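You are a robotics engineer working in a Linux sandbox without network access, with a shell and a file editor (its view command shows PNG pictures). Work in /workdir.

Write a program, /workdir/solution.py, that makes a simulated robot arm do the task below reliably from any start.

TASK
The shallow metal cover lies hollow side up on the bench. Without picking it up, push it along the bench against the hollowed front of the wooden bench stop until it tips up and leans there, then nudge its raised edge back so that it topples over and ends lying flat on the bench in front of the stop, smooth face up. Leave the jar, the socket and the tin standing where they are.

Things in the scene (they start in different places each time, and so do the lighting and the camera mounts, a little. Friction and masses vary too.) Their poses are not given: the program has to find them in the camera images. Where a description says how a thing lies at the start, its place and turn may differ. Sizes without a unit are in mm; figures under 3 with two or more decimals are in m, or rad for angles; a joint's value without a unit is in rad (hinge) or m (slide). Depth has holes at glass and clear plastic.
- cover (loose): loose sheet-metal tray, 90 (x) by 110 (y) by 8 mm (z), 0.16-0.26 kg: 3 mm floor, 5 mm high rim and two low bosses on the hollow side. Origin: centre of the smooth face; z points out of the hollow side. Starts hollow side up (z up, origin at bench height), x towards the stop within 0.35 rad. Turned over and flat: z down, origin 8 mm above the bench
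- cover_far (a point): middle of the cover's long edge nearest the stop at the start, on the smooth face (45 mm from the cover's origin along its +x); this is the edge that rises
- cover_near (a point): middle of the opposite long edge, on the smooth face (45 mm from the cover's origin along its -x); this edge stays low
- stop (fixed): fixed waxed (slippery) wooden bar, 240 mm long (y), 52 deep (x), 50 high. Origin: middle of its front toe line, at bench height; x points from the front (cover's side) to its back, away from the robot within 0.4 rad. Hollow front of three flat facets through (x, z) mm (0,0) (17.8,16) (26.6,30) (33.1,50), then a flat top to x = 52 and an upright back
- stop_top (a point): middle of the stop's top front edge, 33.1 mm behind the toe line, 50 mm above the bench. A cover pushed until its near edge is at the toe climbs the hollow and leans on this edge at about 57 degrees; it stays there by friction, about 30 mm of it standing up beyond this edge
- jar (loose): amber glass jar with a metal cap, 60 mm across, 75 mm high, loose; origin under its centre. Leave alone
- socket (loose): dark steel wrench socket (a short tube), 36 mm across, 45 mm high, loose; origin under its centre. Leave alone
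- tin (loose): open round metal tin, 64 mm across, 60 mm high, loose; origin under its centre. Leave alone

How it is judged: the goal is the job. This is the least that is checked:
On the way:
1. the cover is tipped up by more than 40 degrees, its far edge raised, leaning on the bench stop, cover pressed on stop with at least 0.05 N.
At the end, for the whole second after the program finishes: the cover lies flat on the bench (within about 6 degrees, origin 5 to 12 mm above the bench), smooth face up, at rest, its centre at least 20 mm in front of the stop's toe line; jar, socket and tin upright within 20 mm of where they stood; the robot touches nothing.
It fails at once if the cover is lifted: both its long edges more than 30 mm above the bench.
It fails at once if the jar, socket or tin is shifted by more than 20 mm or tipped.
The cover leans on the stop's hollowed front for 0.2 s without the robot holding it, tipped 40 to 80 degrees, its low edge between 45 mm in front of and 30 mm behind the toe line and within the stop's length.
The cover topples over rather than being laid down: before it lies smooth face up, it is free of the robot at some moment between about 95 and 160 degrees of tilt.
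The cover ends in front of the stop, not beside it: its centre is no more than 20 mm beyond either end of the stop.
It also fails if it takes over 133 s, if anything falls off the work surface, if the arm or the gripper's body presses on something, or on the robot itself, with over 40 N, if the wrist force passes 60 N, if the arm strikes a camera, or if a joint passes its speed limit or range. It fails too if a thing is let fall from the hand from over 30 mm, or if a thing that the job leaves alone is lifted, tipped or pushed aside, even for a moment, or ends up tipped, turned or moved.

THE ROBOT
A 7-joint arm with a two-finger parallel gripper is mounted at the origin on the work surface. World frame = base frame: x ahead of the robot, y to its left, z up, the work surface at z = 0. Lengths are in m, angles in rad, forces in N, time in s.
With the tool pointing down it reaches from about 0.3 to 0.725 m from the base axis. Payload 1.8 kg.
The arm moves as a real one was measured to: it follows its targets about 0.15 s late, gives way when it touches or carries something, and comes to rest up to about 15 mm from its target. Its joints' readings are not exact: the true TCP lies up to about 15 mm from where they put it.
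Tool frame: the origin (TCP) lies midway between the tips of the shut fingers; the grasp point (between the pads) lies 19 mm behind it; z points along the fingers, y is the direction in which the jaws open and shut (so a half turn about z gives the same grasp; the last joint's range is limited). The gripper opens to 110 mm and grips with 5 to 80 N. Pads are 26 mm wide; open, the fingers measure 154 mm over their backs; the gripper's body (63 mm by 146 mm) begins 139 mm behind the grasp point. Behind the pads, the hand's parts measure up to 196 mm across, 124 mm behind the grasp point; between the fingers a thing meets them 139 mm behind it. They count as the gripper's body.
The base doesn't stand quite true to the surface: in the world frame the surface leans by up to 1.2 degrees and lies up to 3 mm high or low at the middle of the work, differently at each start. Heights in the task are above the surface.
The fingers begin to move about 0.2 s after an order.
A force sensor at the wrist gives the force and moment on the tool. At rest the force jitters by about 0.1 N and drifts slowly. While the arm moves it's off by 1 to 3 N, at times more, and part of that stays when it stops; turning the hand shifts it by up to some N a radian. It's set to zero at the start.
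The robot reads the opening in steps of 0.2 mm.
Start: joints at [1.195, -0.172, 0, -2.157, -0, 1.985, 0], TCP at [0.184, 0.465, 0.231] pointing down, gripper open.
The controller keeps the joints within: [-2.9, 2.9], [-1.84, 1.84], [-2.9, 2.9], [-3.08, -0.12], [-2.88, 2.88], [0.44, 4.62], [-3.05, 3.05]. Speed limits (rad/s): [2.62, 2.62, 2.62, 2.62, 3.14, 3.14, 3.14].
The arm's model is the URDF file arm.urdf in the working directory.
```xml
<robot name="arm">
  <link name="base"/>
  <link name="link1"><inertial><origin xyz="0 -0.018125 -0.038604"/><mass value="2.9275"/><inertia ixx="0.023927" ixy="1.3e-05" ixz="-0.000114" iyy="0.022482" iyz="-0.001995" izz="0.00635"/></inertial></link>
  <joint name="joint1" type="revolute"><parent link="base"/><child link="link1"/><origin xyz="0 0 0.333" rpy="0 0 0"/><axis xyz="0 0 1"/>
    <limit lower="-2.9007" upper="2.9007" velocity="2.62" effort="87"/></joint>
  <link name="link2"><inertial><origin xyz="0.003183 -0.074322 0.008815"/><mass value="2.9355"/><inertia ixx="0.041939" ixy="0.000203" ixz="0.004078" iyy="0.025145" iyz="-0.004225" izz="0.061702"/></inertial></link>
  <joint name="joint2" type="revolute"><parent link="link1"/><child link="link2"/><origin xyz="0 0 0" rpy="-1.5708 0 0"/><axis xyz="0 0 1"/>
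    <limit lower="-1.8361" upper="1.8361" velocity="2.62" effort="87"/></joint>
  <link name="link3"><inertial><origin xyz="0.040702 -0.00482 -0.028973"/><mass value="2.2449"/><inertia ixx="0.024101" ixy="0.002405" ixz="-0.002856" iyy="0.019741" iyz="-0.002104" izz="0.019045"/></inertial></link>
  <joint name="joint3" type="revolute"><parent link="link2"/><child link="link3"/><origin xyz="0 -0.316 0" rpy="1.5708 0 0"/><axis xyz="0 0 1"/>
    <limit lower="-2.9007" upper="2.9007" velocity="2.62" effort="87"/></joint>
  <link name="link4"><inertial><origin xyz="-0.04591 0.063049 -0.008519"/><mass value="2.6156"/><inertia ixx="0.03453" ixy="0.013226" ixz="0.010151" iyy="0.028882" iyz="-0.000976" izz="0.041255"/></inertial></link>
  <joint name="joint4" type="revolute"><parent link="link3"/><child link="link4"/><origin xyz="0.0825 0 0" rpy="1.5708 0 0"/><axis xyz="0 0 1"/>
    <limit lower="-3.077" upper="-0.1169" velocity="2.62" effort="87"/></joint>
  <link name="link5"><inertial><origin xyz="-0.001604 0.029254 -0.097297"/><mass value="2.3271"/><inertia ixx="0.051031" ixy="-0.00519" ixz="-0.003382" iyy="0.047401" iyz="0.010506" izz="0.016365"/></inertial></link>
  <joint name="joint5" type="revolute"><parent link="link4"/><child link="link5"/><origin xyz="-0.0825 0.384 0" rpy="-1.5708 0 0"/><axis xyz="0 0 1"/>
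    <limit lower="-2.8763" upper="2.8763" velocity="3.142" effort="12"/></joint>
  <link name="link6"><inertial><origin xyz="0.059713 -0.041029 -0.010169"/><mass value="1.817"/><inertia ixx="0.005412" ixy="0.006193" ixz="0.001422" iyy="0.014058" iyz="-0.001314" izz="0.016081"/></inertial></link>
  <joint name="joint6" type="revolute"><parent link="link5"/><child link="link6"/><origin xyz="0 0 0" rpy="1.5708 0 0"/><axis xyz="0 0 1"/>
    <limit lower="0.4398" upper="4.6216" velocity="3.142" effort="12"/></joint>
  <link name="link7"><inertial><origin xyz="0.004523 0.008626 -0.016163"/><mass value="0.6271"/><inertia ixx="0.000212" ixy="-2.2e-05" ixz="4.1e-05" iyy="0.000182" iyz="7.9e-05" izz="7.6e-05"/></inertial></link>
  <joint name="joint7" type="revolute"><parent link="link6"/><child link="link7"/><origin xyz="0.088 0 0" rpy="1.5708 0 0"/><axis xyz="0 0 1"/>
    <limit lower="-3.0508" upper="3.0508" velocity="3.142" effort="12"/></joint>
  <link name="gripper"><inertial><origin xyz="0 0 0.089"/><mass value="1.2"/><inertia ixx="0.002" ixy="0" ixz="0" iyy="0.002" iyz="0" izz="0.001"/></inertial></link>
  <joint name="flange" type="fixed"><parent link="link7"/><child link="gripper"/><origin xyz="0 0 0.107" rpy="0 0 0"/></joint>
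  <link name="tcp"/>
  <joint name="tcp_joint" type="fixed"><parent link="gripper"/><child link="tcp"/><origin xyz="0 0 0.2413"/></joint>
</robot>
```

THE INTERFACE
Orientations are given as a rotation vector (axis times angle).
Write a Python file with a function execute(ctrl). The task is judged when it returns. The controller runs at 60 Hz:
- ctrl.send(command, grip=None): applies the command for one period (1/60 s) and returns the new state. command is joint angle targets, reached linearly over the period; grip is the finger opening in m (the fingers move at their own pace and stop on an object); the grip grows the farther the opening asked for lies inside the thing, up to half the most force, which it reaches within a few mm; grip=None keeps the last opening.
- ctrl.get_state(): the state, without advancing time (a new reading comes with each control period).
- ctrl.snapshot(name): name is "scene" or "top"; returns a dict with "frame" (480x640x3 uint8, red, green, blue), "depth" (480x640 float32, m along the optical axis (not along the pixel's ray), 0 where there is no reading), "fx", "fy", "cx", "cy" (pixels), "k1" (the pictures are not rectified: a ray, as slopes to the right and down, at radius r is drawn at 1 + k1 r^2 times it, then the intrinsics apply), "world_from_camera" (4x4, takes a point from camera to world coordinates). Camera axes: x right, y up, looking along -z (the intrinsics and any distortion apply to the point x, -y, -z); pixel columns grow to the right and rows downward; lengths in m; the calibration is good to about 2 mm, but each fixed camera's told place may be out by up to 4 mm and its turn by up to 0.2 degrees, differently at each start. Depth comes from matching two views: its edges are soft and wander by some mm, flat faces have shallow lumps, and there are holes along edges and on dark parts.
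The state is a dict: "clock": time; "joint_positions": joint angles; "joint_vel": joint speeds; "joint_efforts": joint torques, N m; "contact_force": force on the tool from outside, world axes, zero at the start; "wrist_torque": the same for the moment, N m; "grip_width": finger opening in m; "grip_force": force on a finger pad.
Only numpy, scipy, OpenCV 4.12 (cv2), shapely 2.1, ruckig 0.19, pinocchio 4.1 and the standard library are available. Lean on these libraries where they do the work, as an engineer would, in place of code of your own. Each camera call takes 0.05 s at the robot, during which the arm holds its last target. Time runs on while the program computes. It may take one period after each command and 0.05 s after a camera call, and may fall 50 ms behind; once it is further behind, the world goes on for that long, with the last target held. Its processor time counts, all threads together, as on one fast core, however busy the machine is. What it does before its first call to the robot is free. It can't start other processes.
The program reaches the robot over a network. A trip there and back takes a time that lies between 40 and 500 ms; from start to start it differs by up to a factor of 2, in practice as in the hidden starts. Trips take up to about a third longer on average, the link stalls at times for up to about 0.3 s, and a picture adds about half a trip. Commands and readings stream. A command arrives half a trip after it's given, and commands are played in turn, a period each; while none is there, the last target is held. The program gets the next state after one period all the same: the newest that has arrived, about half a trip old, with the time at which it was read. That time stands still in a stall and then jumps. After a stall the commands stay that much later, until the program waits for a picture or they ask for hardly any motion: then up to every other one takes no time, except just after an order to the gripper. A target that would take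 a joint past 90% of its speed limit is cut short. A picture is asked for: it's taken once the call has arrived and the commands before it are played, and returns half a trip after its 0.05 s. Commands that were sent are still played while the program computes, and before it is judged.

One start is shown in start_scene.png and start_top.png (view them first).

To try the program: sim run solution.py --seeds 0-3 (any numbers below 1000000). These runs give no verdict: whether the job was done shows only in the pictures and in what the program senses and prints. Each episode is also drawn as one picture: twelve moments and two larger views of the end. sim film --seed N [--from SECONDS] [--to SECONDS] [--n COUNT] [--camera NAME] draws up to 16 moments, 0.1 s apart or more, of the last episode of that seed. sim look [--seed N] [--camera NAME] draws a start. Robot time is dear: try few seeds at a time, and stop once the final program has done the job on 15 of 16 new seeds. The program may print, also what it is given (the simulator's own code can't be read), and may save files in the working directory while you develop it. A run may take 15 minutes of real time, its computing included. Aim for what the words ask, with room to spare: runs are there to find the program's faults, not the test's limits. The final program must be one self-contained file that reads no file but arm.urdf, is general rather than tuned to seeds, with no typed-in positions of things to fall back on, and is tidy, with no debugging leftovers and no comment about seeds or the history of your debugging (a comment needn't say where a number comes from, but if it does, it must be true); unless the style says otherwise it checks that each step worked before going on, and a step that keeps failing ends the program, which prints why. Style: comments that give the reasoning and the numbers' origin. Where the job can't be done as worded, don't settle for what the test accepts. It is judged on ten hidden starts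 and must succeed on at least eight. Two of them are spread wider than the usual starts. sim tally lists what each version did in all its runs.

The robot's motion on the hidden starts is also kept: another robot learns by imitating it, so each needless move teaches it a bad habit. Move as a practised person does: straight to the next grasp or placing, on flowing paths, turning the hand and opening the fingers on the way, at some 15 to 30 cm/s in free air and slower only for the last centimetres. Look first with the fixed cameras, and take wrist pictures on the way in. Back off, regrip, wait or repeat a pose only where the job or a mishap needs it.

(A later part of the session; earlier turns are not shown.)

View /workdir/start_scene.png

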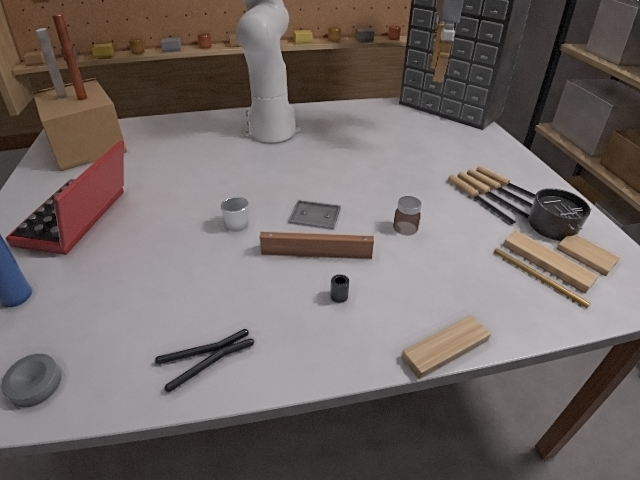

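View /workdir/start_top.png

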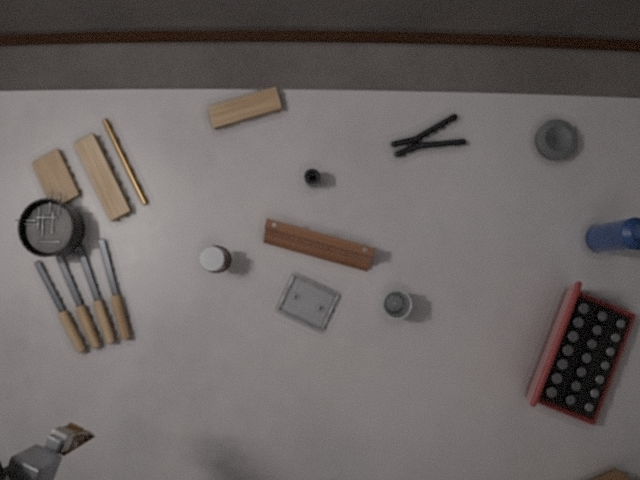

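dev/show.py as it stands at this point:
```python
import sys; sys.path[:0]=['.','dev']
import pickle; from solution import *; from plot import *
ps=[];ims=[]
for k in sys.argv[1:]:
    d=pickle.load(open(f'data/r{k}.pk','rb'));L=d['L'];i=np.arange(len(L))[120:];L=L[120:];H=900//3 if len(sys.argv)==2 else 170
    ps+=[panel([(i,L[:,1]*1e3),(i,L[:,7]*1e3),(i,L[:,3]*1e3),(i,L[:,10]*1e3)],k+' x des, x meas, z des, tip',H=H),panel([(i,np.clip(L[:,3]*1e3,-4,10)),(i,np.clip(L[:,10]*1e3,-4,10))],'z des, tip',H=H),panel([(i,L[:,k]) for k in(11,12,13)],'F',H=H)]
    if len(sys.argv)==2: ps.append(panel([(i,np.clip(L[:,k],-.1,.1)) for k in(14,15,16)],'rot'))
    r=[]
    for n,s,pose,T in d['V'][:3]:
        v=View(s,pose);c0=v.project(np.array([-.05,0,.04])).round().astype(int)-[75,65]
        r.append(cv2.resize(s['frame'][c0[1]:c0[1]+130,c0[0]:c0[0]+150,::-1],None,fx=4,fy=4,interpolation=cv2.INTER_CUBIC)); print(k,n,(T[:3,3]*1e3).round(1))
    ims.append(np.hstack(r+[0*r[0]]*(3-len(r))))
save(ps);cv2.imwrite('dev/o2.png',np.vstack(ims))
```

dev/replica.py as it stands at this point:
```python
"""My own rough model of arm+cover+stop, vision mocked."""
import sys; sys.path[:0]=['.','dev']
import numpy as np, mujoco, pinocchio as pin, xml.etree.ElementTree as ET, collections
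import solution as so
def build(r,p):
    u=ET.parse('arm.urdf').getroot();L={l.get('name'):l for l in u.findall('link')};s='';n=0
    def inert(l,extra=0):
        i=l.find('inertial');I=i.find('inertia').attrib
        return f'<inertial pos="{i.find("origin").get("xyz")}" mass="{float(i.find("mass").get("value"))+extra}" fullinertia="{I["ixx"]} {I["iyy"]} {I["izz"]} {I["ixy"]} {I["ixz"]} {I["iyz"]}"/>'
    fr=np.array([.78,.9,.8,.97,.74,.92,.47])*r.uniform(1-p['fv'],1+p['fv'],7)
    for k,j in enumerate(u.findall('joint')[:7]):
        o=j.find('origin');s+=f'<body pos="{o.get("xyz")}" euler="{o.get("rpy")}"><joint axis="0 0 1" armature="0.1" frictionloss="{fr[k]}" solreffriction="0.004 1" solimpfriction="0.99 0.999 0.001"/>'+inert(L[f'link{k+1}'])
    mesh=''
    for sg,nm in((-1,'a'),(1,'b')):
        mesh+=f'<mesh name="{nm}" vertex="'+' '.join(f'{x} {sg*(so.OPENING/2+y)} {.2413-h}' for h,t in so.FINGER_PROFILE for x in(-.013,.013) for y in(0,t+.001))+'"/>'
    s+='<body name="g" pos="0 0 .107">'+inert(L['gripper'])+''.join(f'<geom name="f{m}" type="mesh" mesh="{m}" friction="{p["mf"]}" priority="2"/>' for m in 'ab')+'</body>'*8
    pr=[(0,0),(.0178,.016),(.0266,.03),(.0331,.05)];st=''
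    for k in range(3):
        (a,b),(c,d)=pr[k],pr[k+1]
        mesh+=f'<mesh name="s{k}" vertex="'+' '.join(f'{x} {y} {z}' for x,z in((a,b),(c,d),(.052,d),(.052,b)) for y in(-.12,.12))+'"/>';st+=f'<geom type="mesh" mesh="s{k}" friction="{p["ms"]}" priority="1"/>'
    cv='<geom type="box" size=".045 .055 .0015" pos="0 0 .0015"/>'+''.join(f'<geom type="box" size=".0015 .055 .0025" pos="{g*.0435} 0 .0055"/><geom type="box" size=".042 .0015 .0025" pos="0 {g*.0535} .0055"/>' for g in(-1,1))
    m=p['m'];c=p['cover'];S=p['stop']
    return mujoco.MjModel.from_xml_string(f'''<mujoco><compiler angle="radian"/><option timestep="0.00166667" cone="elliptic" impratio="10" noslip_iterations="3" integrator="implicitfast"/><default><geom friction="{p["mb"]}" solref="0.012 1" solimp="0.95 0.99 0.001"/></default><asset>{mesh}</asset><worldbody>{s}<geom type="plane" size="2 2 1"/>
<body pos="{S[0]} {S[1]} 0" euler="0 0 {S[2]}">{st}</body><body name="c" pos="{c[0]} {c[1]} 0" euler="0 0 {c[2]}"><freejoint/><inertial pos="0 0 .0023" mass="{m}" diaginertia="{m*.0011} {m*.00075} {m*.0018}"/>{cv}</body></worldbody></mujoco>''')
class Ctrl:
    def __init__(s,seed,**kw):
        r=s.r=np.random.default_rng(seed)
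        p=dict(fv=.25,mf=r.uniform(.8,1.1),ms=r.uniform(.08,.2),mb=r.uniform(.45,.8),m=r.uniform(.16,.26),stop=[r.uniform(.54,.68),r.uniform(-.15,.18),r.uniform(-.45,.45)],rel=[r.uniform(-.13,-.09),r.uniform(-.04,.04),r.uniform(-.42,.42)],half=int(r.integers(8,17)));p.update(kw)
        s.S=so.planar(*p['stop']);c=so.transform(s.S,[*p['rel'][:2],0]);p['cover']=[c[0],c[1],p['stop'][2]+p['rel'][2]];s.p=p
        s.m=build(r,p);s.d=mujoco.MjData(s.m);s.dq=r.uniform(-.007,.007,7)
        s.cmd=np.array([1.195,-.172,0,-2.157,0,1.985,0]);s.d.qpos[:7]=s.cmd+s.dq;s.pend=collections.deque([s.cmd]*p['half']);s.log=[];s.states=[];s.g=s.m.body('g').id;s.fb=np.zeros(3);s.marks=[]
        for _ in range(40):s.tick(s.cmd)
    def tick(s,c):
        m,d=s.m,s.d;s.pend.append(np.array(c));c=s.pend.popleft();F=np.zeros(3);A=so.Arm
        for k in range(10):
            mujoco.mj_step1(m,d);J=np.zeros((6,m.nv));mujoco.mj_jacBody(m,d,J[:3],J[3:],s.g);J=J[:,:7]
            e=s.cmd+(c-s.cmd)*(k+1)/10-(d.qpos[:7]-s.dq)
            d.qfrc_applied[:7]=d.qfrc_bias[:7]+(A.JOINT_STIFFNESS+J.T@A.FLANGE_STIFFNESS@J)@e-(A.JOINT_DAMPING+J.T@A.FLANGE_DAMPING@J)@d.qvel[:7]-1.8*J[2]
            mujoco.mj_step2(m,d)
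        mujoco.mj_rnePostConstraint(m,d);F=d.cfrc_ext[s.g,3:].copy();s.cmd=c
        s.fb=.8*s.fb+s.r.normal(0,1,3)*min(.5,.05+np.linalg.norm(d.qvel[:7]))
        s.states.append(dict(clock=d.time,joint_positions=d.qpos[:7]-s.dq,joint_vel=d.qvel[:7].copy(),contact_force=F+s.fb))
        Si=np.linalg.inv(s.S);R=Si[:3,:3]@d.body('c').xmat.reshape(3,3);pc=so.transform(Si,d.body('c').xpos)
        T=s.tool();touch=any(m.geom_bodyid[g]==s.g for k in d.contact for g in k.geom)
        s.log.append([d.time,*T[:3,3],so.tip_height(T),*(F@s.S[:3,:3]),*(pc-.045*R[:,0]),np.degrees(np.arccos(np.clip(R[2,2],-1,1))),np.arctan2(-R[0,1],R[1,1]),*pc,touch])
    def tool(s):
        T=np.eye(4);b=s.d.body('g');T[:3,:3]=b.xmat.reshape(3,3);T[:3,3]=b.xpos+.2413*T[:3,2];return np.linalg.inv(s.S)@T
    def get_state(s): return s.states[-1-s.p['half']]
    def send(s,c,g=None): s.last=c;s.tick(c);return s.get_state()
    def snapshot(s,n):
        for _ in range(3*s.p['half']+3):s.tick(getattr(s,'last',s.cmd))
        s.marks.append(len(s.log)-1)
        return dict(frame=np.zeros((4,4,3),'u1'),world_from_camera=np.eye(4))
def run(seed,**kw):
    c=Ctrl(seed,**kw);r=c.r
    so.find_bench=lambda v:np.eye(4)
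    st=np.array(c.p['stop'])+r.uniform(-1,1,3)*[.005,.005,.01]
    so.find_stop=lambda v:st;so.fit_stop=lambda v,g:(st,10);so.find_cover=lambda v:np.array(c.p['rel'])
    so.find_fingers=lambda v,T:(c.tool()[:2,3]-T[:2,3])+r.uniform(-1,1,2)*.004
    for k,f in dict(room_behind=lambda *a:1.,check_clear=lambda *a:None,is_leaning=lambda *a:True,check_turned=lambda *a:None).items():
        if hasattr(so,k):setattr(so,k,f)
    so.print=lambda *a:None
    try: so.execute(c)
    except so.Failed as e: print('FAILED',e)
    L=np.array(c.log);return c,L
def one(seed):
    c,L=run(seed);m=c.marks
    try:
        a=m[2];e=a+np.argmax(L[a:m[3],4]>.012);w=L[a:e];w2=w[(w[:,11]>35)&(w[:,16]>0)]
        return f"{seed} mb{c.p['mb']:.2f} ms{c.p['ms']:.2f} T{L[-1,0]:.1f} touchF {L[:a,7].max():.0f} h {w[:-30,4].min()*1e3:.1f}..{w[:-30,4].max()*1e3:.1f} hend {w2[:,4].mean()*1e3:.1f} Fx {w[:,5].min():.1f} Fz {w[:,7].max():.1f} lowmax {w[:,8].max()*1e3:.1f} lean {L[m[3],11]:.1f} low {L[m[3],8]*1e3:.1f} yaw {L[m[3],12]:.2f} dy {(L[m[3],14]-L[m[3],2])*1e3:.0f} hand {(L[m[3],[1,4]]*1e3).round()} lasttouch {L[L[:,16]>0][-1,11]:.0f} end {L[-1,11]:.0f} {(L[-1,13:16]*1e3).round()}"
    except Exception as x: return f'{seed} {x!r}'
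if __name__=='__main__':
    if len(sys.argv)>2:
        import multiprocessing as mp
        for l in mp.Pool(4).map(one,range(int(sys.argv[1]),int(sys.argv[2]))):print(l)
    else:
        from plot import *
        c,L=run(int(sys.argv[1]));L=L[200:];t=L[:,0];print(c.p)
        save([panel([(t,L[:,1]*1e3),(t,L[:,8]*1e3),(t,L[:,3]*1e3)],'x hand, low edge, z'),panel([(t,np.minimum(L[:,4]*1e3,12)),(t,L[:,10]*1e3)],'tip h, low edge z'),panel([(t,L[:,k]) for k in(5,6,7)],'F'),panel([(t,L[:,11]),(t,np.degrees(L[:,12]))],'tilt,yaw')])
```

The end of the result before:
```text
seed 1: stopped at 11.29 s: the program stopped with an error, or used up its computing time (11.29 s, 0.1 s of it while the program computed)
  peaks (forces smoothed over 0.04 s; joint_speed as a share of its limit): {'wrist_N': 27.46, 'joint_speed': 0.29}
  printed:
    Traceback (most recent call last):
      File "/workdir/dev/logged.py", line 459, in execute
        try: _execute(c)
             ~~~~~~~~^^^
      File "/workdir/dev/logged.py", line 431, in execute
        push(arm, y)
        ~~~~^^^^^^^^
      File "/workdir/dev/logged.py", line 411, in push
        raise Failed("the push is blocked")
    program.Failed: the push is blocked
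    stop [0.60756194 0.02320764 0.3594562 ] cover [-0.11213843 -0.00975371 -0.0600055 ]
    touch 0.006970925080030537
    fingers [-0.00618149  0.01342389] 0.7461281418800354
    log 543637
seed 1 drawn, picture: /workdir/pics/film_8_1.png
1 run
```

```bash
cd /workdir; python3 dev/show.py 543637; sim film --seed 1 --from 9 --to 11.3 --n 12
```

View /workdir/dev/o.png

View /workdir/pics/film_8_1.png

```text
543637 303 [-198.6   -8.4    1.2]
picture: /workdir/pics/part_0_1.png
```

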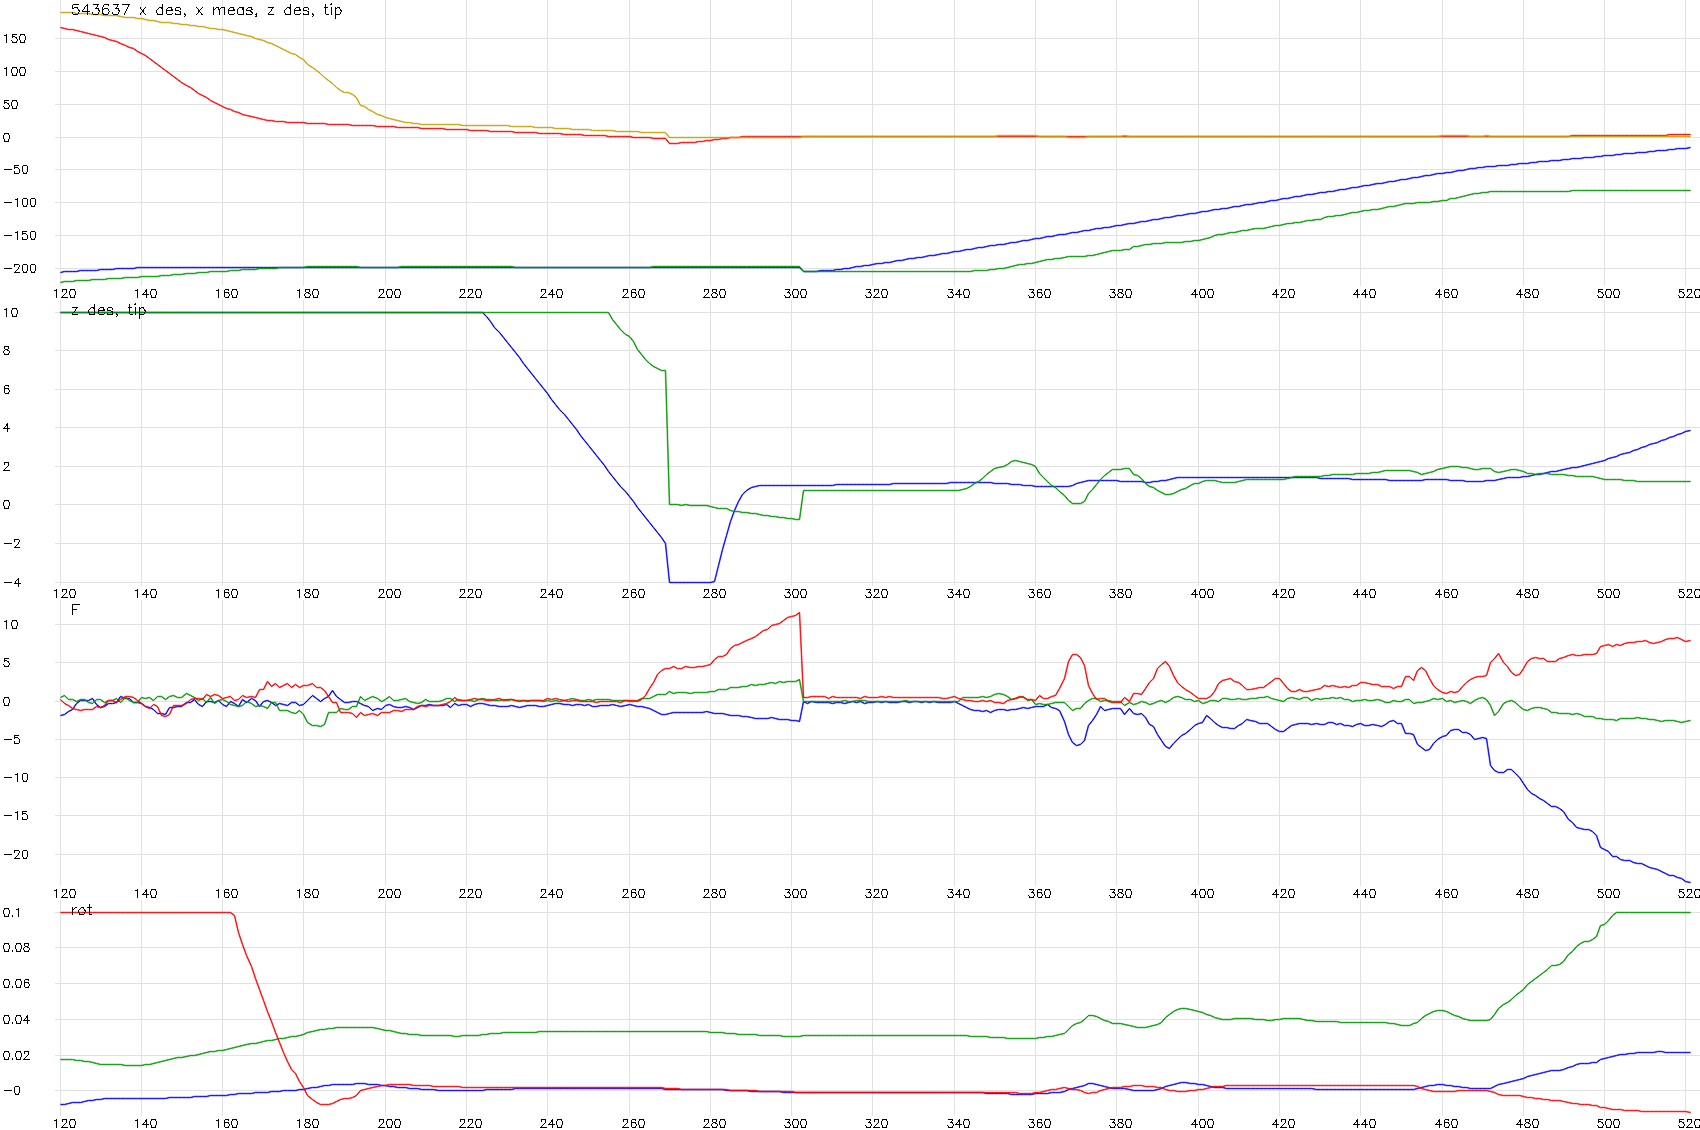

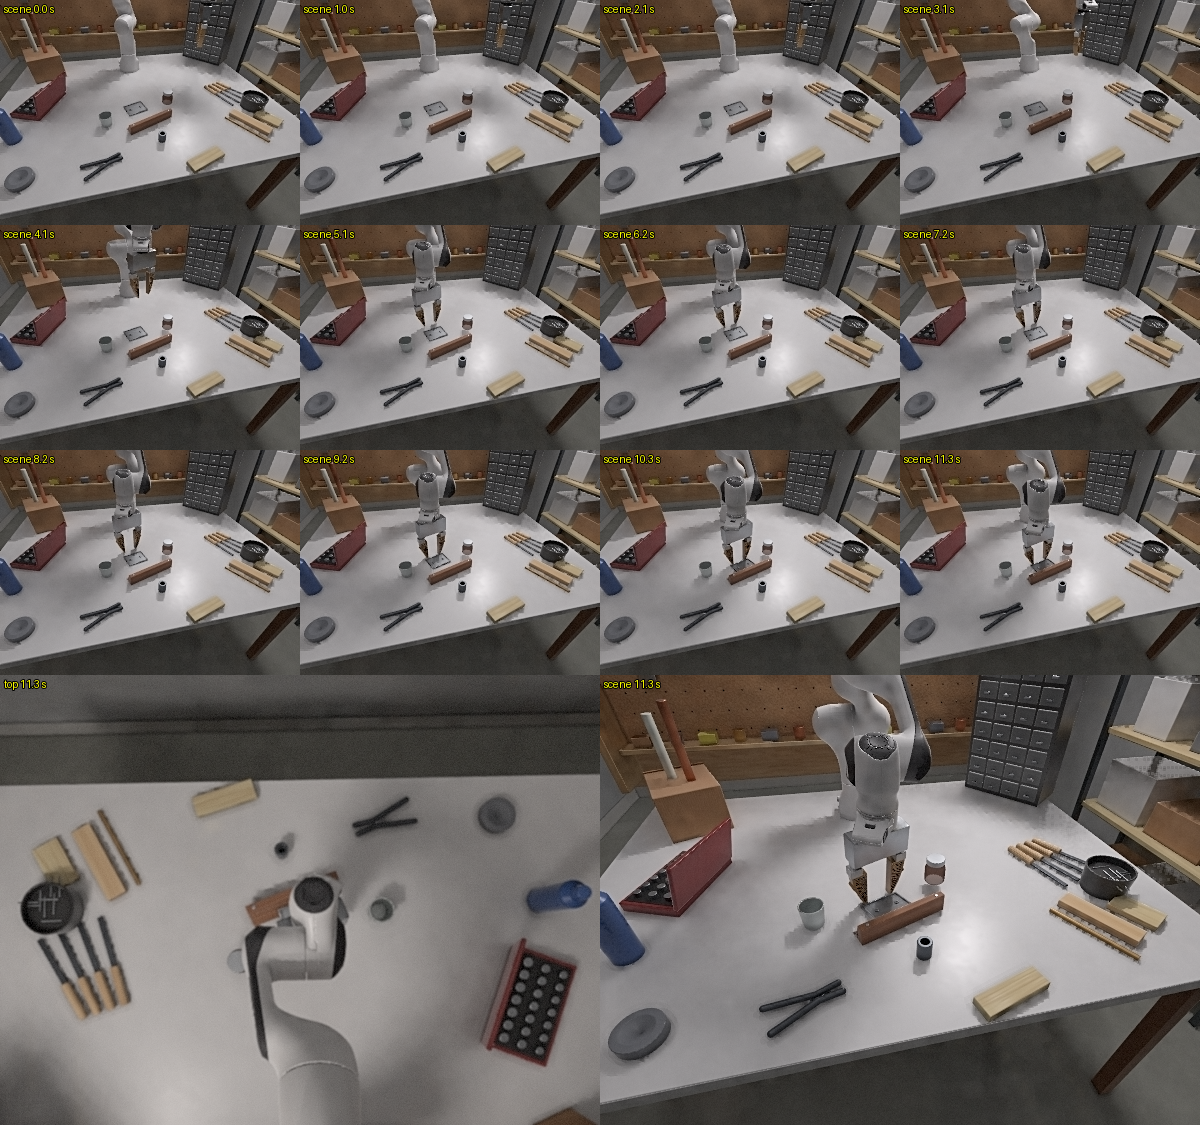

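```bash
cd /workdir; cat > dev/seam.py <<'E'
import numpy as np, mujoco, itertools, multiprocessing as mp, sys
pr=np.array([(0,0),(.0178,.016),(.0266,.03),(.0331,.05)])
def make(kind,ms,pitch,opening,yaw,solref,cone,h):
    mesh='';st='';A=f'friction="{ms}" priority="1"'
    for k in range(3):
        (a,b),(c,d)=pr[k],pr[k+1]
        if kind=='box':
            t=np.array([c-a,d-b]);l=np.linalg.norm(t);t/=l;n=np.array([t[1],-t[0]]);m=(pr[k]+pr[k+1])/2+n*.004
            st+=f'<geom type="box" size="{l/2} .12 .004" pos="{m[0]} 0 {m[1]}" euler="0 {-np.arctan2(t[1],t[0])} 0" {A}/>';continue
        P={'slab':((a,b),(c,d),(.052,d),(.052,b)),'slice':((a,b),(c,d),(c,0),(a,0)),'full':((a,b),(c,d),(.052,d),(.052,0),(a,0))}[kind]
        mesh+=f'<mesh name="s{k}" vertex="'+' '.join(f'{x} {y} {z}' for x,z in P for y in(-.12,.12))+'"/>';st+=f'<geom type="mesh" mesh="s{k}" {A}/>'
    for sg,nm in((-1,'a'),(1,'b')):
        mesh+=f'<mesh name="{nm}" vertex="'+' '.join(f'{x} {sg*(opening/2+y)} {hh}' for hh,t in((0,.002),(.04,.018)) for x in(-.026,0) for y in(0,t))+'"/>'
    cv='<geom type="box" size=".045 .055 .0015" pos="0 0 .0015"/>'+''.join(f'<geom type="box" size=".0015 .055 .0025" pos="{g*.0435} 0 .0055"/><geom type="box" size=".042 .0015 .0025" pos="0 {g*.0535} .0055"/>' for g in(-1,1));m=.21
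    return mujoco.MjModel.from_xml_string(f'''<mujoco><compiler angle="radian"/><option timestep="0.002" cone="{cone}" impratio="{10 if cone=='elliptic' else 1}" integrator="implicitfast"/><default><geom friction=".6" solref="{solref} 1"/></default><asset>{mesh}</asset><worldbody><geom type="plane" size="2 2 1" contype="2" conaffinity="0"/>{st}
<body pos="-.125 0 {h}" gravcomp="1"><joint type="slide" axis="1 0 0" damping="30" stiffness="400"/><joint type="slide" axis="0 0 1" damping="60" stiffness="1000"/><inertial pos="0 0 0" mass="4" diaginertia="1 1 1"/>{''.join(f'<geom type="mesh" mesh="{k}" euler="0 {pitch} {yaw}" friction="1"/>' for k in 'ab')}</body>
<body name="c" pos="-.065 0 0" euler="0 0 {yaw}"><freejoint/><inertial pos="0 0 .0023" mass="{m}" diaginertia="{m*.0011} {m*.00075} {m*.0018}"/>{cv.replace('<geom','<geom conaffinity="3"')}</body></worldbody></mujoco>''')
def trial(kind,solref,v=.06,pitch=.035,opening=.07,yaw=0,ms=.15,cone='elliptic',h=.0015):
    m=make(kind,ms,pitch,opening,yaw,solref,cone,h);d=mujoco.MjData(m);F=0
    while d.qpos[0]<.10:
        d.qfrc_applied[0]=400*v*d.time+30*v;mujoco.mj_step(m,d);F=max(F,400*(v*d.time-d.qpos[0]))
        if F>25:return f'J{(d.qpos[0]-.125)*1e3:.0f}'
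    return f'{F:.1f}'
if __name__=='__main__':
    for kw in [{},dict(v=.02),dict(v=.12),dict(v=.2),dict(pitch=-.3),dict(pitch=-.6),dict(opening=0),dict(yaw=.1),dict(yaw=.25),dict(cone='pyramidal'),dict(ms=.3),dict(ms=.3,pitch=-.3),dict(ms=.5),dict(ms=.5,pitch=-.3)]:
        print(f'{str(kw):30}',*[f'{k}:'+','.join(f'{trial(k,s,**kw):>5}' for s in(.004,.008,.02)) for k in('slab','slice','full','box')])
E
python3 dev/seam.py
```

```text
{}                             slab:  5.2,  5.1,  3.8 slice:  4.9,  4.4,  3.9 full:  4.9,  4.4,  3.9 box:  5.4,  4.8,  3.9
{'v': 0.02}                    slab:  5.8,  4.9,  4.1 slice:  5.8,  4.9,  4.1 full:  5.8,  4.9,  4.1 box:  5.8,  4.9,  4.0
{'v': 0.12}                    slab:  3.9,  5.1,  4.1 slice:  3.9,  5.2,  4.2 full:  3.9,  5.2,  4.2 box:  3.9,  5.2,  4.2
{'v': 0.2}                     slab:  5.1,  6.1,  5.0 slice:  5.1,  6.1,  5.0 full:  5.1,  5.3,  5.0 box:  5.1,  6.1,  5.0
{'pitch': -0.3}                slab:  3.7,  3.5,  3.1 slice:  4.0,  3.6,  3.1 full:  4.0,  3.6,  3.1 box:  3.8,  3.7,  3.1
{'pitch': -0.6}                slab:  3.7,  2.9,  2.9 slice:  3.7,  2.9,  3.0 full:  3.7,  2.9,  3.0 box:  3.7,  2.9,  3.1
{'opening': 0}                 slab:  4.1,  4.2,  3.5 slice:  4.9,  4.4,  3.7 full:  4.9,  4.4,  3.6 box:  5.4,  4.8,  3.9
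{'yaw': 0.1}                   slab:  4.1,  4.2,  3.9 slice:  4.1,  4.1,  3.8 full:  4.1,  4.1,  3.8 box:  4.7,  4.3,  3.8
{'yaw': 0.25}                  slab:  4.8,  4.1,  3.5 slice:  4.2,  4.1,  3.5 full:  4.2,  4.1,  3.5 box:  4.8,  4.1,  3.5
{'cone': 'pyramidal'}          slab:  6.1,  4.1,  3.3 slice:  5.2,  4.1,  3.3 full:  5.2,  4.1,  3.3 box:  6.1,  4.1,  3.3
{'ms': 0.3}                    slab:  6.2,  6.0,  5.2 slice:  6.2,  6.3,  5.2 full:  6.2,  6.3,  5.2 box:  6.2,  6.0,  4.8
{'ms': 0.3, 'pitch': -0.3}     slab:  4.6,  4.4,  4.2 slice:  4.6,  4.4,  4.2 full:  4.6,  4.4,  4.2 box:  4.6,  4.4,  4.2
{'ms': 0.5}                    slab: 10.0, 11.6, 12.6 slice: 11.7, 11.6, 13.5 full: 11.7, 11.6, 13.5 box: 10.8, 11.6, 11.1
{'ms': 0.5, 'pitch': -0.3}     slab: 10.3, 11.7, 11.4 slice: 10.3, 12.5, 11.6 full: 10.3, 11.4, 11.6 box: 10.3, 11.4, 11.4
```

```bash
cd /workdir; cat > dev/seam2.py <<'E'
import sys; sys.path.insert(0,'dev')
from seam import *
def row(kw): return f'{str(kw):50} '+' '.join(f'{k}:'+','.join(f'{trial(k,s,**kw):>5}' for s in(.004,.008,.02)) for k in('slab','slice','full','box'))
K=[dict(ms=ms,cone=c,v=v) for ms in(.02,.06,.1) for c in('elliptic','pyramidal') for v in(.012,.06)]
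for l in mp.Pool(4).map(row,K):print(l)
E
python3 dev/seam2.py; python3 dev/replica.py 0 16
```

View /workdir/pics/part_0_1.png

```text
{'ms': 0.02, 'cone': 'elliptic', 'v': 0.012}       slab:  4.6,  3.8,  5.9 slice:  4.6,  3.7,  5.3 full:  4.6,  3.7,  5.3 box:  4.6,  3.9,  7.2
{'ms': 0.02, 'cone': 'elliptic', 'v': 0.06}        slab:  4.3,  4.2,  3.6 slice:  4.6,  3.7,  3.9 full:  4.6,  3.7,  3.9 box:  5.6,  3.6,  3.5
{'ms': 0.02, 'cone': 'pyramidal', 'v': 0.012}      slab:  3.6,  3.1,  9.0 slice:  3.7,  3.4,  5.4 full:  3.5,  7.2,  2.9 box: J-90, J-90, J-90
{'ms': 0.02, 'cone': 'pyramidal', 'v': 0.06}       slab:  4.1,  3.6,  2.7 slice:  4.1,  3.6,  3.0 full:  4.1,  3.6,  3.0 box:  4.1,  3.6,  3.0
{'ms': 0.06, 'cone': 'elliptic', 'v': 0.012}       slab:  4.9,  4.0,  5.9 slice:  4.9,  4.0,  5.4 full:  4.9,  4.0,  5.4 box:  4.9,  3.9,  7.1
{'ms': 0.06, 'cone': 'elliptic', 'v': 0.06}        slab:  4.5,  4.2,  4.0 slice:  4.5,  3.7,  3.4 full:  4.5,  3.7,  3.4 box:  4.5,  4.1,  3.7
{'ms': 0.06, 'cone': 'pyramidal', 'v': 0.012}      slab:  3.8,  3.3,  4.7 slice:  6.1,  4.6,  3.6 full:  3.8,  4.6,  3.1 box: J-90, J-90, J-90
{'ms': 0.06, 'cone': 'pyramidal', 'v': 0.06}       slab:  4.4,  3.5,  3.1 slice:  4.1,  3.6,  3.0 full:  4.1,  3.6,  3.0 box:  4.4, 21.9,  3.1
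{'ms': 0.1, 'cone': 'elliptic', 'v': 0.012}        slab:  5.4,  4.2,  8.5 slice:  5.4,  4.2,  3.7 full:  5.4,  4.2,  3.7 box:  5.4,  6.0,  7.2
{'ms': 0.1, 'cone': 'elliptic', 'v': 0.06}         slab:  4.9,  3.8,  4.0 slice:  4.7,  4.0,  4.1 full:  4.7,  4.0,  4.1 box:  5.5,  4.5,  3.6
{'ms': 0.1, 'cone': 'pyramidal', 'v': 0.012}       slab:  4.2,  3.5,  5.8 slice:  4.0,  6.0, 12.6 full:  7.8,  5.9,  4.5 box: J-90, J-90, J-90
{'ms': 0.1, 'cone': 'pyramidal', 'v': 0.06}        slab:  4.6,  3.6,  3.0 slice:  7.3,  3.7,  3.0 full:  6.1,  3.7,  3.0 box: 12.6,  3.6,  3.0
FAILED the push is blocked
FAILED the push is blocked
FAILED the push is blocked
FAILED the push is blocked
FAILED the push is blocked
FAILED the push is blocked
FAILED the push is blocked
0 mb0.46 ms0.11 T16.3 touchF 13 h 0.3..2.7 hend 2.1 Fx -6.2 Fz 7.0 lowmax 1.3 lean 0.0 low -96.9 yaw -0.00 dy 6 hand [83. 57.] lasttouch 56 end 0 [-52. -10.  -0.]
1 mb0.50 ms0.19 T18.3 touchF 18 h 0.2..3.5 hend 3.3 Fx -10.6 Fz 11.9 lowmax 0.1 lean 0.0 low -94.3 yaw -0.00 dy -7 hand [83. 58.] lasttouch 55 end 0 [-49.  12.  -0.]
2 mb0.73 ms0.12 T16.5 touchF 12 h 0.6..5.7 hend 4.5 Fx -15.0 Fz 14.0 lowmax 0.4 lean 33.7 low -41.8 yaw 0.00 dy -3 hand [81. 59.] lasttouch 57 end 34 [ -4. -30.  25.]
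3 mb0.73 ms0.11 T17.4 touchF 22 h -0.0..4.6 hend 4.4 Fx -13.7 Fz 12.6 lowmax 0.2 lean 33.8 low -41.7 yaw 0.00 dy -8 hand [83. 59.] lasttouch 57 end 34 [-4. 22. 25.]
4 IndexError('list index out of range')
5 IndexError('list index out of range')
6 mb0.58 ms0.12 T17.5 touchF 12 h -0.0..2.9 hend 2.7 Fx -10.8 Fz 11.4 lowmax 0.6 lean 32.9 low -42.8 yaw -0.00 dy -7 hand [87. 57.] lasttouch 56 end 33 [-5. 21. 24.]
7 IndexError('list index out of range')
8 mb0.56 ms0.20 T18.3 touchF 18 h -0.0..3.0 hend 2.4 Fx -13.0 Fz 12.9 lowmax -0.3 lean 33.5 low -42.1 yaw 0.00 dy 3 hand [85. 57.] lasttouch 56 end 33 [ -5. -28.  25.]
9 IndexError('list index out of range')
10 mb0.74 ms0.10 T17.0 touchF 14 h 0.4..7.4 hend 6.2 Fx -15.1 Fz 17.4 lowmax -6.5 lean 33.7 low -41.8 yaw 0.00 dy 10 hand [84. 56.] lasttouch 53 end 34 [ -4. -21.  25.]
11 mb0.66 ms0.14 T17.4 touchF 15 h 0.5..2.8 hend 2.4 Fx -10.4 Fz 9.5 lowmax 1.3 lean 33.7 low -41.7 yaw 0.00 dy -4 hand [81. 57.] lasttouch 56 end 34 [-4. 37. 25.]
12 IndexError('list index out of range')
13 IndexError('list index out of range')
14 IndexError('list index out of range')
15 mb0.57 ms0.18 T17.0 touchF 11 h 0.3..2.9 hend 1.9 Fx -11.0 Fz 11.8 lowmax 1.3 lean 33.5 low -42.1 yaw 0.00 dy 6 hand [84. 56.] lasttouch 56 end 33 [ -5. -14.  25.]
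```

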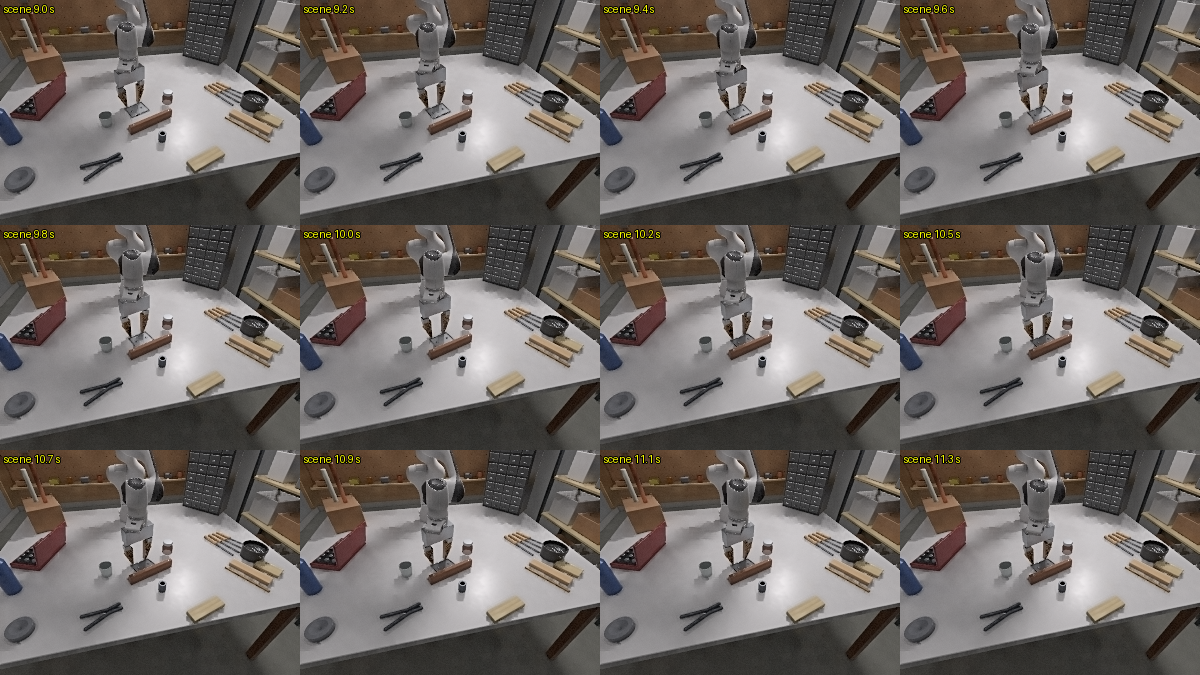

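```bash
cd /workdir; cat > dev/e2_body.py <<'E'
def push(arm,y):
    trials=[dict(yaw=0,v=.13,h=.002),dict(yaw=.08,v=.06,h=.002),dict(yaw=0,v=.06,h=.004),dict(yaw=-.2,v=.06,h=.002),dict(yaw=0,v=.09,h=.003),dict(yaw=.04,v=.09,h=.003)]
    for t in trials:
        turn=(0,.02,t['yaw'])
        arm.follow([(min(arm.pose()[0]+.01,-.135) if t is not trials[0] else arm.pose()[0]+.01,y,t['h'],*turn)],[(0,.15)])
        print(len(_L),t)
        for pose in arm.path([(-.052,y,t['h'],*turn)],[(0,t['v'])]): arm.step(pose,np.interp(pose[0],[-.12,-.09],[.5,2.]))
        for i in range(12): arm.step(pose,2.)
    arm.look('scene')
    raise Failed('done')
E
cat solution.py dev/e2_body.py dev/rec.py dev/wrap.py > dev/e2.py; sim run dev/e2.py --seeds 1 | tail -12;  python3 dev/show.py 543637
```

View /workdir/dev/o.png

```text
    stop [0.60756194 0.02320764 0.3594562 ] cover [-0.11213843 -0.00975371 -0.0600055 ]
    touch 0.006970925080030537
    fingers [-0.00618149  0.01342389] 0.7461281418800354
    332 {'yaw': 0, 'v': 0.13, 'h': 0.002}
    486 {'yaw': 0.08, 'v': 0.06, 'h': 0.002}
    651 {'yaw': 0, 'v': 0.06, 'h': 0.004}
    816 {'yaw': -0.2, 'v': 0.06, 'h': 0.002}
    981 {'yaw': 0, 'v': 0.09, 'h': 0.003}
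    1121 {'yaw': 0.04, 'v': 0.09, 'h': 0.003}
    log 543637
seed 1 drawn, picture: /workdir/pics/film_9_1.png
1 run
543637 303 [-198.6   -8.4    1.2]
543637 1214 [-71.4  -8.2   3.8]
```

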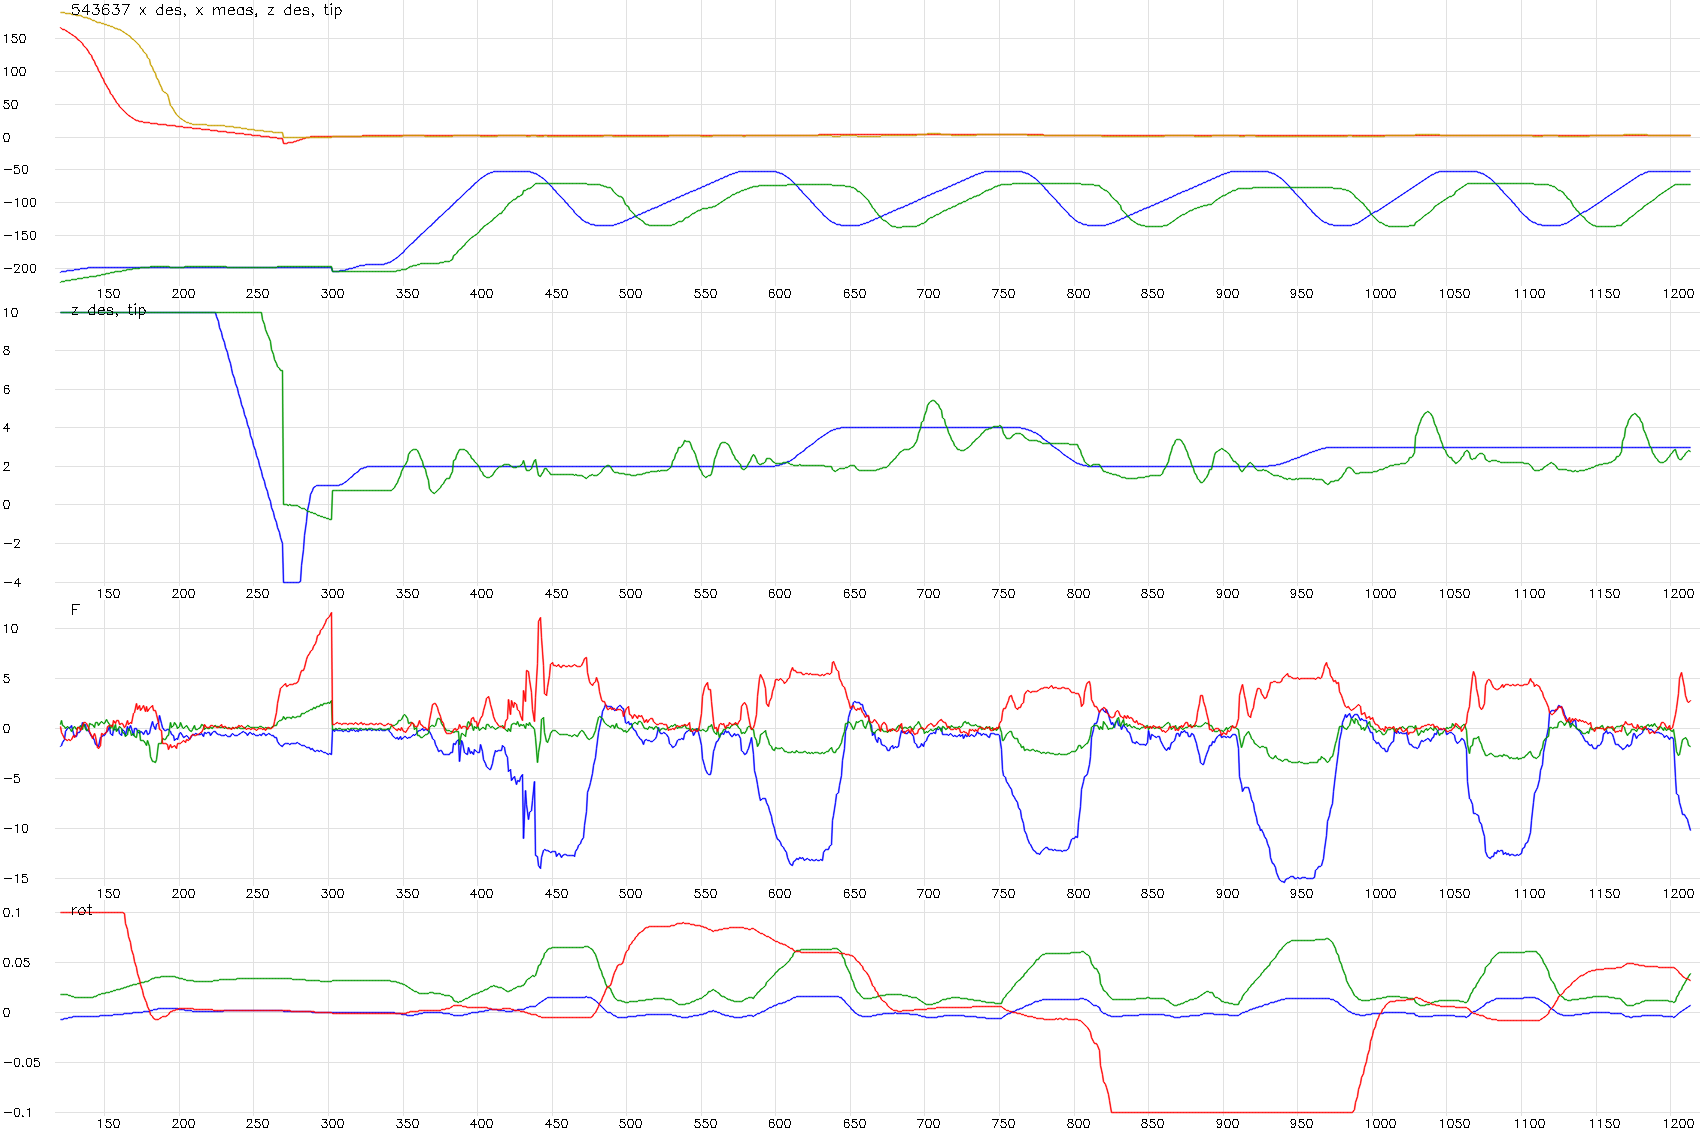

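```bash
cd /workdir; cat > dev/dbg.py <<'E'
import sys; sys.path.insert(0,'dev')
from replica import *
np.set_printoptions(precision=2,suppress=True,linewidth=160)
def dump(c):
    Si=np.linalg.inv(c.S)
    for i,k in enumerate(c.d.contact):
        f=np.zeros(6);mujoco.mj_contactForce(c.m,c.d,i,f)
        if f[0]>.05: print('  ',k.geom,so.transform(Si,k.pos)*1e3,Si[:3,:3]@k.frame[:3],round(k.dist*1e3,3),f[:3],k.friction[0].round(2))
for s in (4,5,7,2):
    c,L=run(s);print(s,L[-1,[1,4,5,7,8,11]]*[1e3,1e3,1,1,1e3,1]);dump(c)
E
python3 dev/dbg.py
```

```text
FAILED the push is blocked
4 [-141.3     4.83  -21.06   24.95 -128.23    0.1 ]
   [0 6] [-127.91  -26.11   -0.13] [0. 0. 1.] -0.25 [12.96 -3.92  9.48] 0.79
   [0 6] [-37.91 -25.6   -0.06] [0. 0. 1.] -0.116 [ 1.85 -0.54  1.36] 0.79
   [0 6] [-128.54   83.88   -0.07] [0. 0. 1.] -0.15 [11.23 -3.38  8.22] 0.79
   [0 6] [-38.54  84.4   -0.01] [0. 0. 1.] -0.015 [ 1.03 -0.3   0.76] 0.79
   [7 1] [-128.45   68.75    7.84] [-1.   -0.01  0.05] -0.027 [ 4.36 -0.62 -4.68] 1.08
   [7 1] [-128.44   65.59    7.83] [-1.   -0.01  0.05] -0.027 [ 4.4  -0.6  -4.72] 1.08
   [7 2] [-127.98   -7.74    7.76] [-1.   -0.01  0.05] -0.098 [ 6.76 -0.43 -7.31] 1.08
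   [7 2] [-128.     -4.41    7.77] [-1.   -0.01  0.05] -0.098 [ 6.72 -0.44 -7.26] 1.08
FAILED the push is blocked
5 [-65.84   5.62 -10.45  12.01 -49.09  27.92]
   [0 6] [ -48.89 -101.53   -0.05] [0. 0. 1.] -0.092 [ 3.3  -0.4   2.04] 0.63
   [0 6] [-49.28   8.47  -0.06] [0. 0. 1.] -0.11 [10.78  0.21  6.79] 0.63
   [7 1] [-52.89 -16.87   6.96] [-1.   -0.    0.05] -0.099 [ 11.04   0.78 -11.47] 1.04
   [6 5] [  30.58 -101.24   42.06] [ 0.95  0.   -0.31] -0.114 [ 1.88 -0.29  0.17] 0.18
FAILED the push is blocked
7 [-73.43   3.33  -0.6   -0.24 -57.49  20.23]
   [0 6] [-57.54  79.    -0.07] [0. 0. 1.] -0.148 [0.48 0.07 0.34] 0.72
   [7 2] [-60.2  -10.05   7.79] [-1.   -0.    0.05] -0.053 [ 0.59 -0.51  0.28] 0.99
2 [-25.55 142.37   0.     0.   -41.78  33.72]
   [0 6] [-41.76 -84.59  -0.02] [0. 0. 1.] -0.033 [ 0.69 -0.09 -0.36] 0.73
   [0 6] [-41.8   25.41  -0.02] [0. 0. 1.] -0.031 [ 0.65 -0.08 -0.33] 0.73
   [6 5] [ 33.09 -84.56  49.93] [ 0.95  0.   -0.31] -0.018 [ 0.39  0.02 -0.04] 0.12
   [6 5] [33.05 25.44 49.93] [ 0.95  0.   -0.31] -0.018 [ 0.4   0.01 -0.04] 0.12
```

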